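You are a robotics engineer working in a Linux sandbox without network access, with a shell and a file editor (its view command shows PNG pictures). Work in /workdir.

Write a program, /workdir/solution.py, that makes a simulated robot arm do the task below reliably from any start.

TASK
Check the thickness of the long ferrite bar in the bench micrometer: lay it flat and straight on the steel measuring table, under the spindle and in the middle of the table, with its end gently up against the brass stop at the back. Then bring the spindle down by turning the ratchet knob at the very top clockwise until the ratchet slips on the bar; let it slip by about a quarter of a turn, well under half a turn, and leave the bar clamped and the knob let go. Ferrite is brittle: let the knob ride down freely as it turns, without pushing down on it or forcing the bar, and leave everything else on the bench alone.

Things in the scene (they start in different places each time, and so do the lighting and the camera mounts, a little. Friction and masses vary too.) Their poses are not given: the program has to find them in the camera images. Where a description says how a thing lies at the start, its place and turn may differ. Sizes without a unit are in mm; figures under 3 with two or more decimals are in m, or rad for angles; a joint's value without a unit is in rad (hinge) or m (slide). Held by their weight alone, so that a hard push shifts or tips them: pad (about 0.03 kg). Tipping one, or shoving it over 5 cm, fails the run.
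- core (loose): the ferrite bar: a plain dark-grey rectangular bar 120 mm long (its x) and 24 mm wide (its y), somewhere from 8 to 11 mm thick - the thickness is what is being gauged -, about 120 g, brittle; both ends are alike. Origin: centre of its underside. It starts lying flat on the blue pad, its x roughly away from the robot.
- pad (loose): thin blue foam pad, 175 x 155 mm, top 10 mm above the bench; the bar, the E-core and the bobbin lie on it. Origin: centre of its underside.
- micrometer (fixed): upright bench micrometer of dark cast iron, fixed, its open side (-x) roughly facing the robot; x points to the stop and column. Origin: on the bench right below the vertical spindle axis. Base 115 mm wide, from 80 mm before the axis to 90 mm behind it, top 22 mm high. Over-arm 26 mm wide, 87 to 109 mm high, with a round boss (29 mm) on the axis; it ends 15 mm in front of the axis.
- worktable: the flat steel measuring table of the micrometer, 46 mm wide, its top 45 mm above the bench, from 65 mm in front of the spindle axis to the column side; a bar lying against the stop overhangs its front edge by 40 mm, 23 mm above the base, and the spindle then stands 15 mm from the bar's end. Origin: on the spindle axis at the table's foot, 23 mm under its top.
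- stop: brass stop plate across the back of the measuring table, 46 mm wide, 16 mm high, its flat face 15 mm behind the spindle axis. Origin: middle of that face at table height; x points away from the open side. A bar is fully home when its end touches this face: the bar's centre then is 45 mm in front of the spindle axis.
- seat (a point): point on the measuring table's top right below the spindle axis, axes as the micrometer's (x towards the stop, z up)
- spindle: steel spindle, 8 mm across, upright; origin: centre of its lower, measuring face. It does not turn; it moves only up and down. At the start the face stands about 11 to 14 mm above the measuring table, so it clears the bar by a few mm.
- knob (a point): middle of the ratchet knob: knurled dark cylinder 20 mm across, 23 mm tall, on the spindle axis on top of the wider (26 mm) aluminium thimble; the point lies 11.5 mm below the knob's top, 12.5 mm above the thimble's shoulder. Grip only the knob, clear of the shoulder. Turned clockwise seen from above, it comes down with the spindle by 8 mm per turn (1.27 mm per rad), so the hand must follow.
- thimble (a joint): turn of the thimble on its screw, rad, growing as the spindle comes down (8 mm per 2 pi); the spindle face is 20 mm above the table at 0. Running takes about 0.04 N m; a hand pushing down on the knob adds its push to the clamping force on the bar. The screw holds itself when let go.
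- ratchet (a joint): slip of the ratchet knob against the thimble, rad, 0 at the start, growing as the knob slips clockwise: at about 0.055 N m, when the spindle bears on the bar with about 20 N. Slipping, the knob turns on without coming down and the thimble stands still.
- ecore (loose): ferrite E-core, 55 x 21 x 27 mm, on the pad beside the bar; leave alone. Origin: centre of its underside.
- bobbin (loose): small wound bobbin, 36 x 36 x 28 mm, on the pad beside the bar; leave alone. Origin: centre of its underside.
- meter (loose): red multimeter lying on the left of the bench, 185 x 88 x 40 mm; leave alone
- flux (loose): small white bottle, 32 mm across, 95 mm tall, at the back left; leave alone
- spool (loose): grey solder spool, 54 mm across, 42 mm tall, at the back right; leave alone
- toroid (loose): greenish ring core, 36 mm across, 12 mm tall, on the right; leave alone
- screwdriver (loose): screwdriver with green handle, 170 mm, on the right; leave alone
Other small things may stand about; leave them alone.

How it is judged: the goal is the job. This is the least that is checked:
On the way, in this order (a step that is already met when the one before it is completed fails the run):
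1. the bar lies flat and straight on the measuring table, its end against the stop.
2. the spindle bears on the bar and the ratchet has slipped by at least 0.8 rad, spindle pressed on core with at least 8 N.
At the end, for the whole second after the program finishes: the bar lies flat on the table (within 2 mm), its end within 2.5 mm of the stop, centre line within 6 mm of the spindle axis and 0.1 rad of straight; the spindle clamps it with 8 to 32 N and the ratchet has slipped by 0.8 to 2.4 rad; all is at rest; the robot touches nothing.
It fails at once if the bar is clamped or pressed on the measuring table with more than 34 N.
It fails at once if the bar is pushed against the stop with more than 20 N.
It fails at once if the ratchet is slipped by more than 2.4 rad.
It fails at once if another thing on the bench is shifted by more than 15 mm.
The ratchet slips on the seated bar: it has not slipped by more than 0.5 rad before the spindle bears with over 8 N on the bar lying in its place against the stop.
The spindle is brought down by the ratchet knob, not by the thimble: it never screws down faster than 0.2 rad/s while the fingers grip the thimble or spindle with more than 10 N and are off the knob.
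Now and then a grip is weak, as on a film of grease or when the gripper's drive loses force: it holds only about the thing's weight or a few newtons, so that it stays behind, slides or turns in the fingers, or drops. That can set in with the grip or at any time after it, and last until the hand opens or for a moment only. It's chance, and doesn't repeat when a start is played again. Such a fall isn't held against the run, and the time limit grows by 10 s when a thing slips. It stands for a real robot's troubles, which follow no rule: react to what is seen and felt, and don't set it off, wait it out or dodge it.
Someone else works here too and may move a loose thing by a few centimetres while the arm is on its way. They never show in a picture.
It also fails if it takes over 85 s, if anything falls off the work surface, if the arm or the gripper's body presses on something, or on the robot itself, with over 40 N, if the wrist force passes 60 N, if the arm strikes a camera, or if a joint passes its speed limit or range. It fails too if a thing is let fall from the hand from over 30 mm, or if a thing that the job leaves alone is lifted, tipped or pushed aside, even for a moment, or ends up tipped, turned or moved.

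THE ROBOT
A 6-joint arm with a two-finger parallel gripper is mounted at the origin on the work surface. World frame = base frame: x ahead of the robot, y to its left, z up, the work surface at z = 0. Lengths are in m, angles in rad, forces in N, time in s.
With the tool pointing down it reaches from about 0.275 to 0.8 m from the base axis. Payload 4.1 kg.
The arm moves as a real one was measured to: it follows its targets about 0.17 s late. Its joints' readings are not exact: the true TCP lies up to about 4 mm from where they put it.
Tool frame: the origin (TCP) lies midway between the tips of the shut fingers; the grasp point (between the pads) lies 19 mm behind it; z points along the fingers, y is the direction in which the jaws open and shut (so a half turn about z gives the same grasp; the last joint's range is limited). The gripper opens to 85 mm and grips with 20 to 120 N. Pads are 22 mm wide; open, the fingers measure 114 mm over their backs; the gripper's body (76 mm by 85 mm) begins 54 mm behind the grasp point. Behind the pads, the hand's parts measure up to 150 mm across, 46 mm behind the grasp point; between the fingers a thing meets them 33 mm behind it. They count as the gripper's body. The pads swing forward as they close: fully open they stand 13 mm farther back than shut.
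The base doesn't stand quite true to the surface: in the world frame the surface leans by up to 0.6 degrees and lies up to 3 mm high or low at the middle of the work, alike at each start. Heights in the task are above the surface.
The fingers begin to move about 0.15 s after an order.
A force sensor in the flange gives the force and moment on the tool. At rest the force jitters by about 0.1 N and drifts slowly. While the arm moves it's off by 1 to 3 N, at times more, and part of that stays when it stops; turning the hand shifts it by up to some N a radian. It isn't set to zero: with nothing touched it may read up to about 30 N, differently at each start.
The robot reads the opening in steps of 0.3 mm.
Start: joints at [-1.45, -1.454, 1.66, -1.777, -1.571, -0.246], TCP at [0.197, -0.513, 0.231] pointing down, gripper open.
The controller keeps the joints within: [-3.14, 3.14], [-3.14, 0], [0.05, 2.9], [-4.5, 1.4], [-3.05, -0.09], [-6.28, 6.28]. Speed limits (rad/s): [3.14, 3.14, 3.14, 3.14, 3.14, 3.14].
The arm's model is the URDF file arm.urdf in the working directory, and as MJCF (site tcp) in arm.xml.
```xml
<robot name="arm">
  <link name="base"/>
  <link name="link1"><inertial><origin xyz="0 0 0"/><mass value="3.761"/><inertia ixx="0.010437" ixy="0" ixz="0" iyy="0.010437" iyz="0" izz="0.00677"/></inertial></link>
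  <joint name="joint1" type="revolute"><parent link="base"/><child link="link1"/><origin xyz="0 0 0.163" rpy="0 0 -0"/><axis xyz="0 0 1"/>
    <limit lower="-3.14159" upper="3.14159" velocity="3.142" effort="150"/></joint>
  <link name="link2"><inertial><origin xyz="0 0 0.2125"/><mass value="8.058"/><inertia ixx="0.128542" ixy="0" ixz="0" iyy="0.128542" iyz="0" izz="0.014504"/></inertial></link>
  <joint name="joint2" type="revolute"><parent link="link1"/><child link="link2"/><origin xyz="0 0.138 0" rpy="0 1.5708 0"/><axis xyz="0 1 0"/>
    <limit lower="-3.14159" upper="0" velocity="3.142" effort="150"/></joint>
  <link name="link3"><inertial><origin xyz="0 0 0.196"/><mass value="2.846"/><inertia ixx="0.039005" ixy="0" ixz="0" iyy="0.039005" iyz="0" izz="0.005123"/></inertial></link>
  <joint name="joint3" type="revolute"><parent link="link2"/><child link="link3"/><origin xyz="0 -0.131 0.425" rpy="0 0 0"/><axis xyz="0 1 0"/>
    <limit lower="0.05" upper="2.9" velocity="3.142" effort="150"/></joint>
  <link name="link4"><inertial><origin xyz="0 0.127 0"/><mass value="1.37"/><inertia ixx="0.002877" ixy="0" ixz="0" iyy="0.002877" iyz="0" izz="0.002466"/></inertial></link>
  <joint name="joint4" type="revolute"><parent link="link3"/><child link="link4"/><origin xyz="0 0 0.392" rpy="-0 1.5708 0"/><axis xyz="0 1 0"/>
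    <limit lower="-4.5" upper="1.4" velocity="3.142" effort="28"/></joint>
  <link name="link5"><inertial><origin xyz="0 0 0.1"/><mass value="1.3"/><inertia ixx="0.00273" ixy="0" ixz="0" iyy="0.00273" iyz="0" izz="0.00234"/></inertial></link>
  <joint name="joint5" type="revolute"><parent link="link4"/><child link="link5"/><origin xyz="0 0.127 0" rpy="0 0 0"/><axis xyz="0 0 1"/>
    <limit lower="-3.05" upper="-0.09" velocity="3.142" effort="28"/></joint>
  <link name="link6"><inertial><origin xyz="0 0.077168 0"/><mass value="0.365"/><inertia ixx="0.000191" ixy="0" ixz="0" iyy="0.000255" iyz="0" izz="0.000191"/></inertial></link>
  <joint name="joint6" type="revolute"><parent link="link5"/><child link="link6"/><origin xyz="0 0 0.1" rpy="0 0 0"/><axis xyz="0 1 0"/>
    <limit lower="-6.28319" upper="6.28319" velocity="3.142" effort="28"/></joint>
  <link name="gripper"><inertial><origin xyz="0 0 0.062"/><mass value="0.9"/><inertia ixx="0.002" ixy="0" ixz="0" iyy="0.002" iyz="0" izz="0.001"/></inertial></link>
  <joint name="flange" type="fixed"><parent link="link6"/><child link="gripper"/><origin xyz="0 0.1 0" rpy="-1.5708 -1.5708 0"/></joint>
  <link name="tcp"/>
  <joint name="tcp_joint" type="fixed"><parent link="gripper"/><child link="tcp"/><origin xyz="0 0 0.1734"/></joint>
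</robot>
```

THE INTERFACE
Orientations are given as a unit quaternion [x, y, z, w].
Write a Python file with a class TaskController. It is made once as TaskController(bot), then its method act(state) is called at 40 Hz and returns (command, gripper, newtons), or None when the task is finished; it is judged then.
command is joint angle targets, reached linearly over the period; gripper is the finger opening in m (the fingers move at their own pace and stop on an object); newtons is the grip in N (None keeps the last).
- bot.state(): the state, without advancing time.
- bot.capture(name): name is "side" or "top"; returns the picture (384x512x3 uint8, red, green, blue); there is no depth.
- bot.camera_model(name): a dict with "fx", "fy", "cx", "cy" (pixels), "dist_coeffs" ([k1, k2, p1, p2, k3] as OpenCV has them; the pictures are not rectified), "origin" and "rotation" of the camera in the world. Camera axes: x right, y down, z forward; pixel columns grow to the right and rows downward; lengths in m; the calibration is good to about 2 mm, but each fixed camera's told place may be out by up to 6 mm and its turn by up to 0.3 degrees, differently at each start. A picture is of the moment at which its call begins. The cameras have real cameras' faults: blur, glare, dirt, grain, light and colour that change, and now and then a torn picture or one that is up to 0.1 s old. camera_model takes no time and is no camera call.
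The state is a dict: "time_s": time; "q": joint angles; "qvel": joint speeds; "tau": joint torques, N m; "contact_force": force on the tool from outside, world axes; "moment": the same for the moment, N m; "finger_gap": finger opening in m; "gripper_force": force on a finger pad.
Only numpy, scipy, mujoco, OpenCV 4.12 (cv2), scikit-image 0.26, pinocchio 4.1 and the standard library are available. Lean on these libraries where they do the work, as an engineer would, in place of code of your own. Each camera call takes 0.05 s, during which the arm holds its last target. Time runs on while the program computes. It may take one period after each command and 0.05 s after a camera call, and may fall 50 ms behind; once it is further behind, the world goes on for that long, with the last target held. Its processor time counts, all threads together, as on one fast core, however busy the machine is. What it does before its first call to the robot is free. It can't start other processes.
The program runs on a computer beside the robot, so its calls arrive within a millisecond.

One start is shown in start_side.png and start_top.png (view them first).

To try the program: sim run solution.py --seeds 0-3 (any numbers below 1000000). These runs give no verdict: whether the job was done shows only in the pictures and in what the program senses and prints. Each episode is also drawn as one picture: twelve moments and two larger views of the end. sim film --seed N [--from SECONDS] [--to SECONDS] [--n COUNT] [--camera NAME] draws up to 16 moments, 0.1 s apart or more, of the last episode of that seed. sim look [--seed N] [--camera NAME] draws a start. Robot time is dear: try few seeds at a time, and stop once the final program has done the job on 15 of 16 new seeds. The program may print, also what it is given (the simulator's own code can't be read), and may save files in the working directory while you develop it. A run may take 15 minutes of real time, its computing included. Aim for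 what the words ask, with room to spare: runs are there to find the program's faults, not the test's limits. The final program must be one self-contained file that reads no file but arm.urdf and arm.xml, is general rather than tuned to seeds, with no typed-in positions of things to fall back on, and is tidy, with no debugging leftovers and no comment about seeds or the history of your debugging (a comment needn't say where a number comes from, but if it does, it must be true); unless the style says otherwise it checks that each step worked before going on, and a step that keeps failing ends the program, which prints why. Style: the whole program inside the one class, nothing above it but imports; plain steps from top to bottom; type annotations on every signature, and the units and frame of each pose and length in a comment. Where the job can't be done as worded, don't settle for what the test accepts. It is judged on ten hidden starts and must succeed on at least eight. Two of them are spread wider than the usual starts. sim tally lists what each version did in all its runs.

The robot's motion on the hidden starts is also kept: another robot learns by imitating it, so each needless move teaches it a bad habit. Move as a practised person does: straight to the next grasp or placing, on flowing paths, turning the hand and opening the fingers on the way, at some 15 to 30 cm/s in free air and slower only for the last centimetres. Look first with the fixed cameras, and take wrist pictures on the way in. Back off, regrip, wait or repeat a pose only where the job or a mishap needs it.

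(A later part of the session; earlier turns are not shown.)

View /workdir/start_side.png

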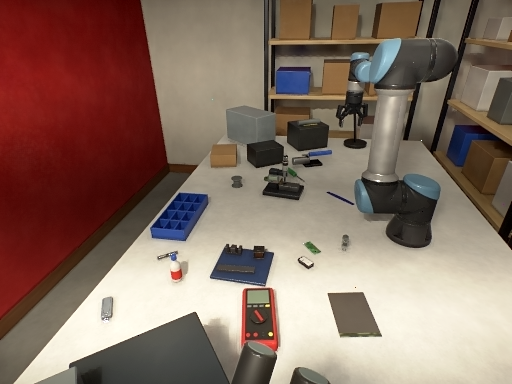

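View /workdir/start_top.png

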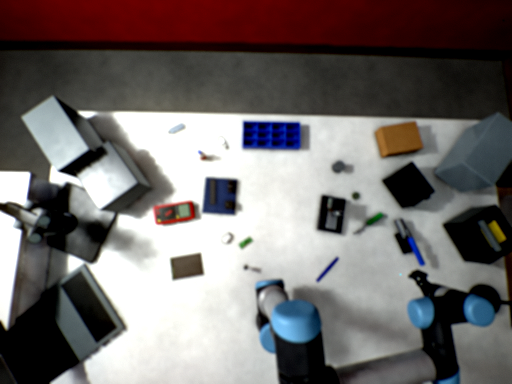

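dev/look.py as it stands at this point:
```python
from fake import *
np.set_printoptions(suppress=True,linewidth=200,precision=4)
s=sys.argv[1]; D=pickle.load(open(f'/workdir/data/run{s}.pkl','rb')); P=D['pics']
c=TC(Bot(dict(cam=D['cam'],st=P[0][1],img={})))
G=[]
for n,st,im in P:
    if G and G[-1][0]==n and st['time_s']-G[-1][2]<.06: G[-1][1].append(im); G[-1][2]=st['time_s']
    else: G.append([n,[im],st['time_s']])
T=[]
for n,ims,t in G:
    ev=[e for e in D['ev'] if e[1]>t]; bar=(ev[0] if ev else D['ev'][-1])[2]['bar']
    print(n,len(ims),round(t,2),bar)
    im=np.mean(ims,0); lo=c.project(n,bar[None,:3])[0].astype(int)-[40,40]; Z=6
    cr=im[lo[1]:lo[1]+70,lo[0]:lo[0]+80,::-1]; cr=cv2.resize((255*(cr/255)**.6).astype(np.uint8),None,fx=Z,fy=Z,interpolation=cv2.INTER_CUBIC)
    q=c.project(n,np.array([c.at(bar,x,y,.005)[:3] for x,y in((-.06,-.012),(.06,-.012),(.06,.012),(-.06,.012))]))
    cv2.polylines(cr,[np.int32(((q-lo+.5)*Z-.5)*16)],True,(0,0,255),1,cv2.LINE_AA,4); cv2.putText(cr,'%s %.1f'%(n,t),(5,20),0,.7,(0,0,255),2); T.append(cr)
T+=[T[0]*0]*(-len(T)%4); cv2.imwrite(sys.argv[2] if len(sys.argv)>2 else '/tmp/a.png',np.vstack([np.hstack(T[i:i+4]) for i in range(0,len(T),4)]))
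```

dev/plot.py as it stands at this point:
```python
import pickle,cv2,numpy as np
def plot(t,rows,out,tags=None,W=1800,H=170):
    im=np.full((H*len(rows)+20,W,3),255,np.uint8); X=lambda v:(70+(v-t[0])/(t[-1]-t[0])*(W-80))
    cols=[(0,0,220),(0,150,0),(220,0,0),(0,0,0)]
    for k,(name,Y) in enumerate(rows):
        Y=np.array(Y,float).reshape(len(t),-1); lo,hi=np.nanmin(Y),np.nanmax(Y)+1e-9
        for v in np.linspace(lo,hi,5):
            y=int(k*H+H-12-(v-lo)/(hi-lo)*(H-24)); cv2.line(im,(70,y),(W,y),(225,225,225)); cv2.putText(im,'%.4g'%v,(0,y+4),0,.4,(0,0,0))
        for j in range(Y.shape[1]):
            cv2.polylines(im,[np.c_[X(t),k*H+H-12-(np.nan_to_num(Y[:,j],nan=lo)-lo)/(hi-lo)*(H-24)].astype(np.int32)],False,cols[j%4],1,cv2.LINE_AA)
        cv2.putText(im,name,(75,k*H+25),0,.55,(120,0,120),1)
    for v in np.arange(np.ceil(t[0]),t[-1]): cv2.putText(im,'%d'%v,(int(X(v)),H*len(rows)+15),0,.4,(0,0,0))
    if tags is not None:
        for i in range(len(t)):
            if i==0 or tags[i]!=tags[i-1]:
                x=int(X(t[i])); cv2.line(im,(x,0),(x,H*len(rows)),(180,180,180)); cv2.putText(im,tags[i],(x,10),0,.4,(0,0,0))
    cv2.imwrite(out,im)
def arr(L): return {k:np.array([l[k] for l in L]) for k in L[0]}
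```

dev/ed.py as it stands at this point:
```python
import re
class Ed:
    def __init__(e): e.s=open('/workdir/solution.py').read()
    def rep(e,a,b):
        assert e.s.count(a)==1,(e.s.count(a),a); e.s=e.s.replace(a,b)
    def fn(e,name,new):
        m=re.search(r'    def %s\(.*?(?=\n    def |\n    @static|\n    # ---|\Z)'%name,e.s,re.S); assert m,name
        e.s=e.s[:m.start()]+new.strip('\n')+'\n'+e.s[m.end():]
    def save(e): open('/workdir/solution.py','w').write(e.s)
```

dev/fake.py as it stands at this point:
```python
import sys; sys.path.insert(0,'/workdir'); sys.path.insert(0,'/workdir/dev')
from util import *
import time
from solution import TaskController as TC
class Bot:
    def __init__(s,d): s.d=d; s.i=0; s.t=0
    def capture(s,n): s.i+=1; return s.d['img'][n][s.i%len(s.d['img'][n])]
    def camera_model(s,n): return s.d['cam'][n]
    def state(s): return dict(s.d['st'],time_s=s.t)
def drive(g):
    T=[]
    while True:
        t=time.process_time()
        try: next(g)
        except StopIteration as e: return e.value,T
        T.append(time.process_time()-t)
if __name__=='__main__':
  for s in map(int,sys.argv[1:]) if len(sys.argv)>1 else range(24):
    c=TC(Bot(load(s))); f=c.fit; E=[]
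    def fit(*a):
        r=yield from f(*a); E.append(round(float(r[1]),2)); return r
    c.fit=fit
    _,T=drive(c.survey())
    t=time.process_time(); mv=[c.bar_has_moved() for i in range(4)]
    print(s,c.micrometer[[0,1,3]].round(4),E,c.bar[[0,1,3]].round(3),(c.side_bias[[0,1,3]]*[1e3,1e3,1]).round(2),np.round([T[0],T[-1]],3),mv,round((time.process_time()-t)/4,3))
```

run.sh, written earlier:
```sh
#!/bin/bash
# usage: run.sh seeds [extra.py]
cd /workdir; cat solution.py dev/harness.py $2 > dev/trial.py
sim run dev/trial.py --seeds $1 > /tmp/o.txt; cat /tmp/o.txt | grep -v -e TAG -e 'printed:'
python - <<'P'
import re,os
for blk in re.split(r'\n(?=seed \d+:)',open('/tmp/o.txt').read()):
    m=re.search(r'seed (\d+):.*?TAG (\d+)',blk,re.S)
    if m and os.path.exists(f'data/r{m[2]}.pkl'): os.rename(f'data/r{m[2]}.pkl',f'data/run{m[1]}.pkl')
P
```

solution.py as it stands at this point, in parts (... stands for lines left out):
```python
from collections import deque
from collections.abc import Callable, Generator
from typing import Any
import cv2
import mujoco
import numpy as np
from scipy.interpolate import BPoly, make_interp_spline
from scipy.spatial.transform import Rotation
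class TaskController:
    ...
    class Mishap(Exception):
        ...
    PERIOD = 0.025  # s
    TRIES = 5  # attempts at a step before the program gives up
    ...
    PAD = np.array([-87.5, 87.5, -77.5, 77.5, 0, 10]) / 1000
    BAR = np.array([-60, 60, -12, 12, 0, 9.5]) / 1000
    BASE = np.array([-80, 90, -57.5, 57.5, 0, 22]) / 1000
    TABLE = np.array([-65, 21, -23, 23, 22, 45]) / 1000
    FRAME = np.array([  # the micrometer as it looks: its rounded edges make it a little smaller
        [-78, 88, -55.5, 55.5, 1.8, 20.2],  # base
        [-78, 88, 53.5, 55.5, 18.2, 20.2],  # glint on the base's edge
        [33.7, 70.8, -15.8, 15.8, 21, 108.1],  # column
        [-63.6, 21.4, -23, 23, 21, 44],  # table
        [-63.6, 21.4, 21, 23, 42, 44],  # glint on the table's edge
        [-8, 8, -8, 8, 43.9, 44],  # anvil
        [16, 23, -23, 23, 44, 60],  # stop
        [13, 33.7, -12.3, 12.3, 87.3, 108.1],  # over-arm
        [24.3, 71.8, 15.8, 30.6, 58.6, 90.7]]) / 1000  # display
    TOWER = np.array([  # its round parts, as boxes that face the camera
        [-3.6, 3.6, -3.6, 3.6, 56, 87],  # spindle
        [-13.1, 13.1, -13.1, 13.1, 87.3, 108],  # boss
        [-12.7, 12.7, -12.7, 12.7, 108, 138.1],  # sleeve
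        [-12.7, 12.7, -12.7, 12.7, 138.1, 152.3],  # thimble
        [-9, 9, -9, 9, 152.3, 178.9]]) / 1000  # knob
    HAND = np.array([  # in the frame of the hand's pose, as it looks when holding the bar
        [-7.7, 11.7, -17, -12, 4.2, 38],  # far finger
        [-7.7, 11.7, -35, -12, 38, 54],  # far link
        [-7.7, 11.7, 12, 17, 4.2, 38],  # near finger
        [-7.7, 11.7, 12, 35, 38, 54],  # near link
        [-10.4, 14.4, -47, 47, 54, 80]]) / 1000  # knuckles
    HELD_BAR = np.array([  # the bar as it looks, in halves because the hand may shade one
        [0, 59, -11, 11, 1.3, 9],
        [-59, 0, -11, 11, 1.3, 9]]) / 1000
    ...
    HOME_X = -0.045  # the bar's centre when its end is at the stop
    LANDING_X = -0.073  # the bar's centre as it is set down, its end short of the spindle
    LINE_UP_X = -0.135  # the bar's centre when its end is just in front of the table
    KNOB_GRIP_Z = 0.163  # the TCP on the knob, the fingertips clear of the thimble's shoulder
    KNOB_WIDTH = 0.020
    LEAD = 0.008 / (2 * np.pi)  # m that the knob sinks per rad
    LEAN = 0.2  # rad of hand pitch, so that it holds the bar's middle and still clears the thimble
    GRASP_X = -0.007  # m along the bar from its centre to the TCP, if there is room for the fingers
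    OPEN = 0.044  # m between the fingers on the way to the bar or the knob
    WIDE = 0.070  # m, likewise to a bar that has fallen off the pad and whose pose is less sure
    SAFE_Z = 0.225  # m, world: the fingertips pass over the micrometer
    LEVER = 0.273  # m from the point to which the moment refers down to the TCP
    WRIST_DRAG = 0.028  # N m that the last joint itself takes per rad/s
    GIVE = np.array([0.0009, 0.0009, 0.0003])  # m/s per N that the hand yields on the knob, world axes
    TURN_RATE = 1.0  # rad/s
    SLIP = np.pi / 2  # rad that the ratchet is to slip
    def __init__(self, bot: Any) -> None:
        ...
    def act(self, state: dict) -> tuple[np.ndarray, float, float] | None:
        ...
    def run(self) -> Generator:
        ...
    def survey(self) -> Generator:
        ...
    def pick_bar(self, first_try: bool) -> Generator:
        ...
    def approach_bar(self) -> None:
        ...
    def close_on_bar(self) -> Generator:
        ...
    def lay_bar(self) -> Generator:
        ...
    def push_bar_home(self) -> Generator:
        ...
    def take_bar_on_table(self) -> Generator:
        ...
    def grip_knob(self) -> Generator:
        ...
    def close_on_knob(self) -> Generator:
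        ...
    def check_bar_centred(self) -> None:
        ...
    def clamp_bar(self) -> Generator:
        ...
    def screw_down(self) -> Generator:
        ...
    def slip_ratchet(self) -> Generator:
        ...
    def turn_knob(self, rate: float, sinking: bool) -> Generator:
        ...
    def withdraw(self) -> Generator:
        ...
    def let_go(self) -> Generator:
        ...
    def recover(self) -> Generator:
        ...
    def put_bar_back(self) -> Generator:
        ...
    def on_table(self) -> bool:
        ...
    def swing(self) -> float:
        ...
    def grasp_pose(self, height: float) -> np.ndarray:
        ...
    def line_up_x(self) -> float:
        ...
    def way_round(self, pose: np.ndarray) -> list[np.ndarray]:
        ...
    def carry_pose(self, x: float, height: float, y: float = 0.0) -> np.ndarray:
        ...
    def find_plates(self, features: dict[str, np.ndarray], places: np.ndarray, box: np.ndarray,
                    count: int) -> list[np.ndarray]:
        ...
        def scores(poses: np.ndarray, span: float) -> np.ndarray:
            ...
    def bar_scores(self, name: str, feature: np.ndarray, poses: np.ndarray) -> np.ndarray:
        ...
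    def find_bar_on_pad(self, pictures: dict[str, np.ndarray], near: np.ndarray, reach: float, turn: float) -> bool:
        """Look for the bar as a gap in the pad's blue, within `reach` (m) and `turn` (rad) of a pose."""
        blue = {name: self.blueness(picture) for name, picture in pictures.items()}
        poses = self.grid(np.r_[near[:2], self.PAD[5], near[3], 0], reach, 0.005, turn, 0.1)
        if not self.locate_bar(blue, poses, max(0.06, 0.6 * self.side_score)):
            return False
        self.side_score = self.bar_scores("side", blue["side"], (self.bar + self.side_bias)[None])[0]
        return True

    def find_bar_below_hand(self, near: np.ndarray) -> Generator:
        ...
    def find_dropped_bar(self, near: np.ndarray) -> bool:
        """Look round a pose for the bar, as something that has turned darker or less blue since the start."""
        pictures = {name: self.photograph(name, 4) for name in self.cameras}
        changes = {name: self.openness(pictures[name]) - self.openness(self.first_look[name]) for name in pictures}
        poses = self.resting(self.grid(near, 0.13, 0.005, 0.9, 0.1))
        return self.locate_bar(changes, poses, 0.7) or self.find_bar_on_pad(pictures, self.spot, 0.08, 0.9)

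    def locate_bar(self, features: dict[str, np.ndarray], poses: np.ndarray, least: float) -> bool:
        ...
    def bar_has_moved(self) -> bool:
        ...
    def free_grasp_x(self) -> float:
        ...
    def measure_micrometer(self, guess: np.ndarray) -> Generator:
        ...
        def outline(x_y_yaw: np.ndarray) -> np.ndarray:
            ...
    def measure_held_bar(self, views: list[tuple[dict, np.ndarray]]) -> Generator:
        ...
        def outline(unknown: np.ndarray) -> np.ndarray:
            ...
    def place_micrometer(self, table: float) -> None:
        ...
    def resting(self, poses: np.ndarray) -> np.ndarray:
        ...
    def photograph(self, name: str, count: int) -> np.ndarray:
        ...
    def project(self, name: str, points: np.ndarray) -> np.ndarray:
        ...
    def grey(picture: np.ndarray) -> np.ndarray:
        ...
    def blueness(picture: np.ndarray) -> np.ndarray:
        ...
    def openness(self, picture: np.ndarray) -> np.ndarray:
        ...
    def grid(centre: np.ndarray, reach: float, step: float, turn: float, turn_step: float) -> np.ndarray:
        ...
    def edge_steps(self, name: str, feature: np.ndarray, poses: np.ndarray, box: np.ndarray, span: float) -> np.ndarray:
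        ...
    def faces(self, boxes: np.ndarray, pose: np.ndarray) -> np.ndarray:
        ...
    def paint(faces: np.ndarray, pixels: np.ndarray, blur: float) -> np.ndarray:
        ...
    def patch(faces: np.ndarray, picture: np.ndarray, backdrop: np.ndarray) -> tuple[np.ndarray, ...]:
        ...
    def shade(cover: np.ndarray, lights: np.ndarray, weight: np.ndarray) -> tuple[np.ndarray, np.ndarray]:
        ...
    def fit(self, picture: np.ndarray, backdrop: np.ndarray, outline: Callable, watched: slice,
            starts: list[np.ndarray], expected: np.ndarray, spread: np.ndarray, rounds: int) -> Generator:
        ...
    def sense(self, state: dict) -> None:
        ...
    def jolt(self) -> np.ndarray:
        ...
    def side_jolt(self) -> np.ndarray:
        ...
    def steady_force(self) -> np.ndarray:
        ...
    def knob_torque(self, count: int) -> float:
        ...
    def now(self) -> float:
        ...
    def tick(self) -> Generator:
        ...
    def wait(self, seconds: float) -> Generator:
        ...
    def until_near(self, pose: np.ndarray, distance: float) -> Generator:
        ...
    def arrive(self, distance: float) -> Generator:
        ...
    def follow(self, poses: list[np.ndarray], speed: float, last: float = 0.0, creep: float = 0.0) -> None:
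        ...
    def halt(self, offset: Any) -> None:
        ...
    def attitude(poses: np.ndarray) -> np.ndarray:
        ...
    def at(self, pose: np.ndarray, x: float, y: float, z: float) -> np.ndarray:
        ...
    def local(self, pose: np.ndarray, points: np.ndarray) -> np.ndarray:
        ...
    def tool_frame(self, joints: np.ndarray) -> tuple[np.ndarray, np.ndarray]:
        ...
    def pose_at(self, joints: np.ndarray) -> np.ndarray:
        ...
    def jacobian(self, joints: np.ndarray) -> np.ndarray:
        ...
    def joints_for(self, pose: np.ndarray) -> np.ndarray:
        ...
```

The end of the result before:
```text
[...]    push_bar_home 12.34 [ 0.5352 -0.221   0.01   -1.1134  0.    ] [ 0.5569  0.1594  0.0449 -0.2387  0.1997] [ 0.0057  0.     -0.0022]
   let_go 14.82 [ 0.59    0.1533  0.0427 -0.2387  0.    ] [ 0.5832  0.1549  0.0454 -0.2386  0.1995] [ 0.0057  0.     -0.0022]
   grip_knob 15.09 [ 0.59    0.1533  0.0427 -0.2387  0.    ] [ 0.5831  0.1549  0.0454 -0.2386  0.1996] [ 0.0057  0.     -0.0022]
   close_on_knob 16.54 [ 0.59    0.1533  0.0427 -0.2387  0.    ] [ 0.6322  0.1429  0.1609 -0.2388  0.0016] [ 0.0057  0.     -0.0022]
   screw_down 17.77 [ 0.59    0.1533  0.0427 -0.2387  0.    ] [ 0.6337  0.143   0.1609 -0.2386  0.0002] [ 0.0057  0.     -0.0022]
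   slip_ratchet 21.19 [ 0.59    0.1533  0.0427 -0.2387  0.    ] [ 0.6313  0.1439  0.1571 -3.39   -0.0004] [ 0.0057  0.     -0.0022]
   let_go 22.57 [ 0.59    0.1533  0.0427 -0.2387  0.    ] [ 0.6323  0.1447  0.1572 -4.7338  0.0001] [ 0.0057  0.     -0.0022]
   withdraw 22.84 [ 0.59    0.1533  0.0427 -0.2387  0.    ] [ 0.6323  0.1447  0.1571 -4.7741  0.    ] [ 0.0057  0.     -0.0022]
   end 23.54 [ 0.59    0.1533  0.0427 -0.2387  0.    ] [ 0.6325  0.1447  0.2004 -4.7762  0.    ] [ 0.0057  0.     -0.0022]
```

```bash
cd /workdir && sim film --seed 20 --from 16 --to 28 --n 16 --camera side; python dev/look.py 20 /tmp/a.png;  python - <<'P'
import sys; sys.path.insert(0,'/workdir/dev')
from plot import *
np.set_printoptions(suppress=True,linewidth=220,precision=4)
D=pickle.load(open(f'/workdir/data/run20.pkl','rb')); A=arr(D['log'])
for i in np.nonzero((A['time_s']>16.4)&(A['time_s']<23.2))[0][::4]: print(round(A['time_s'][i],2),A['tag'][i],A['p'][i],round(A['finger_gap'][i],4),round(A['gripper_force'][i],1),A['contact_force'][i].round(1))
P
```

View /tmp/a.png

```text
picture: /workdir/pics/part_3_20.png
side 4 0.15 [0.5406 0.0824 0.01   0.2437 0.    ]
top 4 0.35 [0.5406 0.0824 0.01   0.2437 0.    ]
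side 1 3.83 [0.5406 0.0824 0.01   0.2437 0.    ]
side 3 7.56 [0.5406 0.0824 0.01   0.2437 0.    ]
side 4 10.66 [ 0.4044 -0.1951  0.011  -0.016   0.1813]
top 4 10.86 [ 0.4044 -0.1951  0.011  -0.016   0.1813]
side 5 23.77 [0.5408 0.0682 0.01   0.2437 0.    ]
side 5 29.37 [0.541  0.069  0.01   0.2137 0.    ]
side 5 34.92 [0.5411 0.0679 0.01   0.2137 0.    ]
16.42 pick_bar [ 0.3995 -0.195  -0.0029 -0.016   0.2   ] 0.0699 0.0 [-0.3 -7.  -0.2]
16.52 close_on_bar [ 0.3995 -0.195  -0.0041 -0.016   0.2   ] 0.0699 0.0 [-0.5 -6.6  0.2]
16.62 close_on_bar [ 0.3993 -0.1948 -0.003  -0.0162  0.1992] 0.0699 0.0 [ 0.3 -6.  -0.9]
16.72 close_on_bar [ 0.3996 -0.1951  0.0018 -0.016   0.2001] 0.0642 0.0 [ 0.1 -6.1 -0.5]
16.82 close_on_bar [ 0.3996 -0.1951  0.0038 -0.0159  0.2002] 0.0496 0.0 [-0.4 -6.5 -0.6]
16.92 close_on_bar [ 0.3995 -0.195   0.0045 -0.0159  0.2001] 0.0344 0.1 [-0.3 -6.5 -0.8]
17.02 recover [ 0.3996 -0.1951  0.0048 -0.0159  0.2004] 0.0203 60.8 [-0.4 -6.8  4.9]
17.12 recover [ 0.3997 -0.1952  0.005  -0.0159  0.2006] 0.0195 58.2 [-0.4 -6.6  2. ]
17.22 recover [ 0.3997 -0.1952  0.005  -0.0159  0.2005] 0.0192 58.2 [-0.3 -7.1  2. ]
17.32 put_bar_back [ 0.3997 -0.1952  0.005  -0.0159  0.2006] 0.0192 58.2 [-0.2 -6.7  1.8]
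17.42 put_bar_back [ 0.3996 -0.1951  0.0051 -0.016   0.2003] 0.0192 58.3 [ 0.2 -6.7 -1.2]
17.52 put_bar_back [ 0.3993 -0.1947  0.007  -0.0162  0.1994] 0.0192 58.3 [-0.4 -6.7 -3.1]
17.62 put_bar_back [ 0.3992 -0.193   0.014  -0.0157  0.1991] 0.0192 58.3 [ 0.2 -7.6 -2.4]
17.72 put_bar_back [ 0.3995 -0.1869  0.0255 -0.0133  0.1994] 0.0192 58.3 [-0.1 -7.8 -2. ]
17.82 put_bar_back [ 0.4003 -0.1749  0.0375 -0.0076  0.1998] 0.0192 58.3 [-0.4 -7.4 -1.4]
17.92 put_bar_back [ 0.402  -0.1589  0.0472  0.0011  0.1999] 0.0192 58.4 [-0.  -7.1 -1.8]
18.02 put_bar_back [ 0.4046 -0.1411  0.0543  0.0118  0.2   ] 0.0192 58.3 [-1.  -7.2 -1.6]
18.12 put_bar_back [ 0.4082 -0.1225  0.0596  0.0243  0.1999] 0.0192 58.3 [-0.6 -7.2 -1.1]
18.22 put_bar_back [ 0.4127 -0.1037  0.0635  0.0378  0.1998] 0.0192 58.3 [-0.7 -7.2 -1.1]
18.32 put_bar_back [ 0.4182 -0.0849  0.0666  0.0527  0.1998] 0.0192 58.3 [-0.6 -7.4 -1.5]
18.42 put_bar_back [ 0.4245 -0.0664  0.069   0.0683  0.1997] 0.0192 58.3 [-1.1 -7.1 -1.8]
18.52 put_bar_back [ 0.4318 -0.0481  0.071   0.0849  0.1997] 0.0192 58.3 [-0.8 -7.3 -0.9]
18.62 put_bar_back [ 0.4399 -0.0302  0.0727  0.1024  0.1997] 0.0192 58.3 [-0.4 -6.5 -1.6]
18.72 put_bar_back [ 0.449  -0.0128  0.074   0.1205  0.1997] 0.0192 58.3 [-0.9 -7.8 -1.4]
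18.82 put_bar_back [0.4591 0.0041 0.0751 0.1392 0.1997] 0.0192 58.3 [-0.7 -7.9 -2. ]
18.92 put_bar_back [0.4702 0.0204 0.0759 0.1585 0.1996] 0.0192 58.3 [-0.3 -7.6 -2. ]
19.02 put_bar_back [0.4823 0.0359 0.0765 0.178  0.1997] 0.0192 58.3 [-0.4 -8.2 -1.6]
19.12 put_bar_back [0.4957 0.0503 0.0765 0.1977 0.1997] 0.0192 58.3 [-1.1 -8.  -1.6]
19.22 put_bar_back [0.5102 0.0633 0.0753 0.2167 0.2   ] 0.0192 58.3 [ 0.3 -8.4 -1.4]
19.32 put_bar_back [0.5232 0.073  0.0702 0.2315 0.2005] 0.0192 58.4 [ 1.  -8.5 -0.7]
19.42 put_bar_back [0.5306 0.0781 0.0611 0.2391 0.2   ] 0.0192 58.3 [-0.3 -7.6 -1.2]
19.52 put_bar_back [0.5337 0.0801 0.0524 0.242  0.1994] 0.0192 58.3 [-0.  -7.6 -1.5]
19.62 put_bar_back [0.5348 0.0808 0.0468 0.243  0.1992] 0.0192 58.3 [-0.5 -8.3 -1.8]
19.72 put_bar_back [0.5352 0.081  0.0437 0.2434 0.1993] 0.0192 58.3 [ 0.  -7.8 -2.1]
19.82 put_bar_back [0.5354 0.0811 0.0417 0.2435 0.1995] 0.0192 58.3 [-0.4 -8.2 -1.3]
19.92 put_bar_back [0.5355 0.0811 0.0399 0.2436 0.1996] 0.0192 58.4 [-0.2 -8.2 -1.2]
20.02 put_bar_back [0.5356 0.0812 0.0383 0.2436 0.1996] 0.0192 58.4 [-0.1 -8.1 -1.5]
20.12 put_bar_back [0.5356 0.0811 0.0367 0.2436 0.1997] 0.0192 58.4 [-0.5 -8.1 -1.5]
20.22 put_bar_back [0.5356 0.0812 0.0351 0.2436 0.1997] 0.0192 58.4 [-0.6 -8.1 -1.7]
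20.32 put_bar_back [0.5357 0.0812 0.0335 0.2437 0.1997] 0.0192 58.4 [-0.4 -7.9 -1.1]
20.42 put_bar_back [0.5357 0.0812 0.0319 0.2437 0.1997] 0.0192 58.4 [-0.6 -8.  -1.5]
20.52 put_bar_back [0.5356 0.0812 0.0303 0.2437 0.1996] 0.0192 58.4 [-0.4 -8.4 -1.3]
20.62 put_bar_back [0.5357 0.0812 0.0287 0.2437 0.1996] 0.0192 58.4 [-0.3 -8.3 -1.4]
20.72 put_bar_back [0.5357 0.0812 0.0271 0.2437 0.1997] 0.0192 58.4 [-0.5 -8.6 -1.8]
20.82 put_bar_back [0.5357 0.0812 0.0255 0.2436 0.1996] 0.0192 58.4 [-0.  -8.2 -1.9]
20.92 put_bar_back [0.5357 0.0812 0.0239 0.2437 0.1997] 0.0192 58.4 [-0.7 -8.2 -1.3]
21.02 put_bar_back [0.5357 0.0812 0.0223 0.2436 0.1996] 0.0192 58.4 [-0.2 -8.5 -1.5]
21.12 put_bar_back [0.5357 0.0812 0.0207 0.2436 0.1997] 0.0192 58.4 [ 0.1 -8.1 -1.6]
21.22 put_bar_back [0.5357 0.0812 0.0191 0.2437 0.1996] 0.0192 58.4 [-0.4 -8.5 -1.7]
21.32 put_bar_back [0.5357 0.0812 0.0175 0.2437 0.1996] 0.0192 58.4 [-0.5 -7.9 -1.4]
21.42 put_bar_back [0.5357 0.0812 0.0159 0.2436 0.1997] 0.0192 58.4 [-0.6 -8.1 -1.3]
21.52 let_go [0.5362 0.0812 0.0149 0.2438 0.2014] 0.0192 62.0 [-2.9 -7.9 12.2]
21.62 let_go [0.5362 0.0812 0.0151 0.2438 0.2015] 0.0192 61.8 [ 0.5 -7.9  3.2]
21.72 let_go [0.5358 0.0812 0.015  0.2437 0.2001] 0.0325 0.0 [-0.6 -8.1 -0.5]
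21.82 put_bar_back [0.5358 0.0812 0.0152 0.2437 0.2   ] 0.0439 0.0 [-0.6 -8.1 -0.4]
21.92 put_bar_back [0.5357 0.0812 0.0164 0.2437 0.1998] 0.0439 0.0 [-0.6 -8.6 -0.6]
22.02 put_bar_back [0.5357 0.0812 0.0194 0.2436 0.1998] 0.0439 0.0 [-0.4 -8.5 -0.5]
22.12 put_bar_back [0.5357 0.082  0.0228 0.2436 0.2001] 0.0439 0.0 [-0.  -8.3 -0. ]
22.22 put_bar_back [0.535  0.0845 0.0248 0.2436 0.2002] 0.0439 0.0 [-0.4 -8.2 -0.5]
22.32 put_bar_back [0.5342 0.0878 0.0256 0.2436 0.2002] 0.0439 0.0 [-0.3 -8.3 -0.9]
22.42 put_bar_back [0.5332 0.0916 0.0259 0.2436 0.2001] 0.0439 0.0 [-0.1 -8.6 -0.4]
22.52 put_bar_back [0.5323 0.0954 0.0259 0.2437 0.2   ] 0.0439 0.0 [-0.4 -8.5 -0.2]
22.62 put_bar_back [0.5313 0.0993 0.026  0.2437 0.2   ] 0.0439 0.0 [-0.1 -8.2 -0.3]
22.72 put_bar_back [0.5304 0.1031 0.026  0.2436 0.2   ] 0.0439 0.0 [-0.6 -8.3 -0.9]
22.82 put_bar_back [0.5296 0.1063 0.026  0.2438 0.2   ] 0.0439 0.0 [ 0.1 -8.4 -0.5]
22.92 find_bar_below_hand [0.5292 0.1077 0.026  0.2438 0.2   ] 0.0439 0.0 [ 0.  -8.2 -0.7]
23.02 find_bar_below_hand [0.5291 0.1074 0.0275 0.2437 0.1996] 0.0439 0.0 [-0.2 -7.5 -1.2]
23.12 find_bar_below_hand [0.5297 0.1052 0.0332 0.2438 0.1992] 0.0439 0.0 [ 0.  -8.2 -1.9]
```

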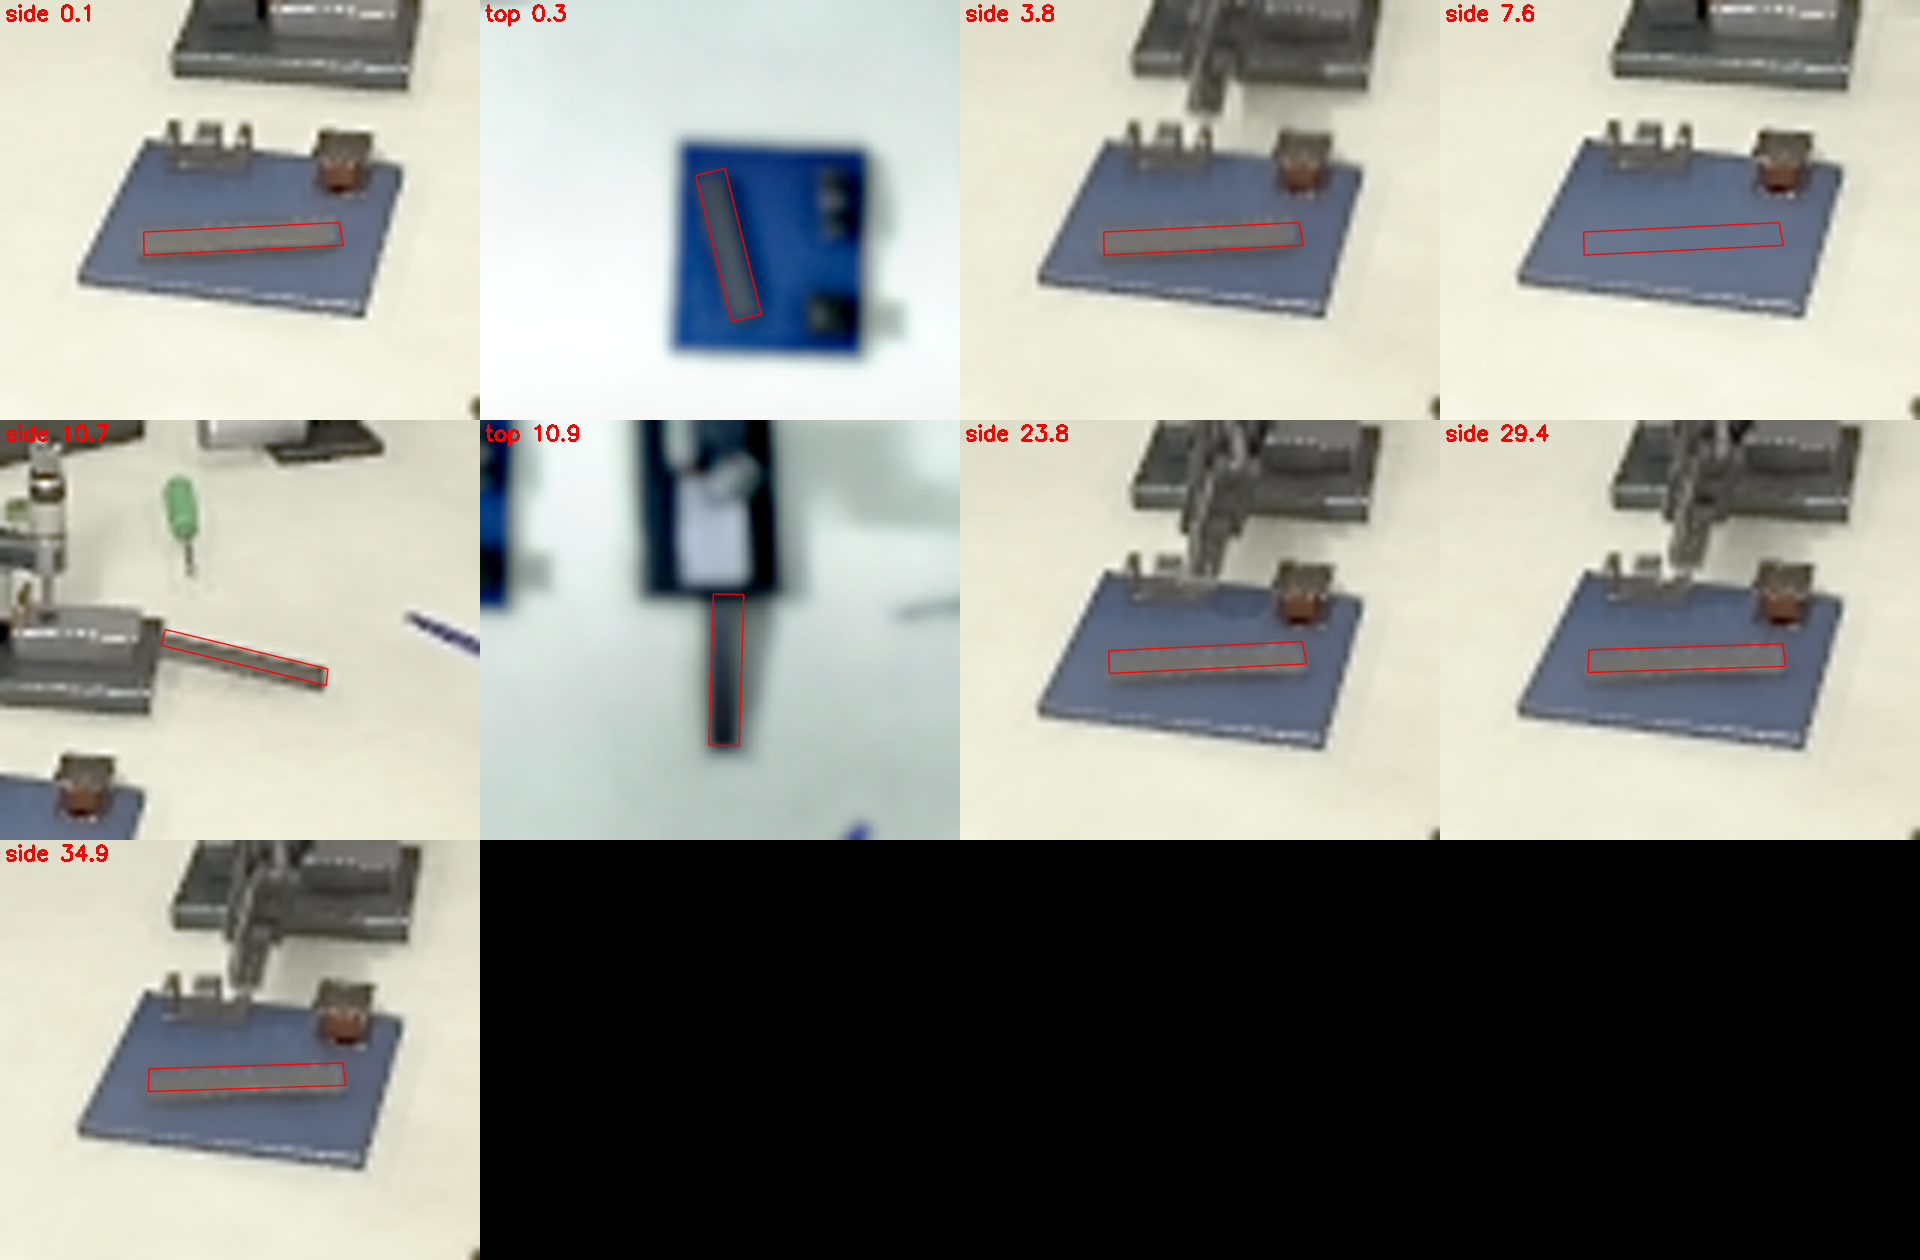

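```bash
cd /workdir && python - <<'P'
import sys; sys.path.insert(0,'dev')
from ed import Ed
e=Ed()
e.rep('''        if not self.locate_bar(blue, poses, max(0.06, 0.6 * self.side_score)):
            return False
        self.side_score = self.bar_scores("side", blue["side"], (self.bar + self.side_bias)[None])[0]
        return True
''','''        seen = self.locate_bar(blue, poses, max(0.06, 0.6 * self.side_score))
        if seen:
            self.side_bias = (seen["side"] - self.bar) * [1, 1, 0, 0, 0]
            self.side_score = self.bar_scores("side", blue["side"], (self.bar + self.side_bias)[None])[0]
        return bool(seen)
''')
e.rep('''        return self.locate_bar(changes, poses, 0.7) or self''','''        return bool(self.locate_bar(changes, poses, 0.7)) or self''')
e.fn('locate_bar','''
    def locate_bar(self, features: dict[str, np.ndarray], poses: np.ndarray, least: float) -> dict[str, np.ndarray]:
        """Take the pose that scores best in the cameras together as the bar's, and refine it.

        Returns the pose as each camera sees it, or nothing if the best score is under `least`.
        """
        bias = {"side": self.side_bias, "top": np.zeros(5)}
        score = sum(self.bar_scores(name, feature, poses + bias[name]) for name, feature in features.items())
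        if score.max() < least:
            return {}
        best, seen, weights = poses[score.argmax()], {}, []
        for name, feature in features.items():
            near = self.grid(best + bias[name], 0.02, 0.002, 0.12, 0.03)
            score = self.bar_scores(name, feature, near)
            seen[name] = near[score.argmax()]
            calibration = np.array([1, 2, 1, 1, 1] if name == "side" else [1, 1, 1, 1, 1]) * 0.004  # m
            weights.append(1 / (calibration ** 2 + (0.001 / max(score.max(), 0.01)) ** 2))
        self.bar = np.average([pose - bias[name] for name, pose in seen.items()], 0, weights)
        return seen
''')
e.save()
P
python dev/fake.py 0 1 2 20; dev/run.sh 20 dev/x2.py; python dev/summ.py 20 1 2
```

```text
0 [ 0.5401  0.249  -0.2735] [0.96] [ 0.503 -0.037  0.383] [-3.39  6.46  0.  ] [0.949 0.048] [False, False, False, False] 0.031
1 [ 0.6134 -0.0971  0.2905] [0.9] [ 0.66   0.147 -0.1  ] [ 2.09 -6.37  0.  ] [0.957 0.018] [False, False, False, False] 0.032
2 [ 0.6399  0.1541 -0.2387] [0.98] [ 0.541 -0.212 -1.074] [-2.92  2.27 -0.  ] [0.973 0.035] [False, False, False, False] 0.035
20 [ 0.5434 -0.1789  0.014 ] [0.91] [0.54  0.082 0.244] [3.26 1.61 0.  ] [1.003 0.03 ] [False, False, False, False] 0.032
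seed 20: ran (43.25 s, 0.5 s of it while the program computed)
  peaks (forces smoothed over 0.04 s; joint_speed as a share of its limit): {'wrist_N': 11.83, 'joint_speed': 0.32}
    Trying again: the bar slipped in the fingers.
    Trying again: the bar has to be laid down where it can be gripped better.
seed 20 drawn, picture: /workdir/pics/film_62_20.png
1 run
  20 padz   7.1 pk  8.3 | land dz -1.1 pk 5.5 slideFz -0.6 stop  4.5 short  0.1 s  6.4 sag  0.3 | knob dy -0.1 axis-vision [-1.4  0.1] knee 3.53 slip 1.58 run 0.039 slipT 0.061 Fz 2.7 T 42.0
   1 padz   6.3 pk  6.6 | land dz -0.6 pk 4.4 slideFz -0.6 stop  3.8 short -0.4 s  9.6 sag  0.0 | knob dy -1.5 axis-vision [-0.2 -1.5] knee 2.58 slip 1.58 run 0.042 slipT 0.063 Fz 2.9 T 24.8
   2 padz   5.2 pk  9.3 | land dz  1.9 pk 4.6 slideFz  0.1 stop  3.3 short  1.2 s  5.7 sag  0.0 | knob dy  0.4 axis-vision [-1.5  0.5] knee 2.95 slip 1.58 run 0.040 slipT 0.062 Fz 2.6 T 23.5
```

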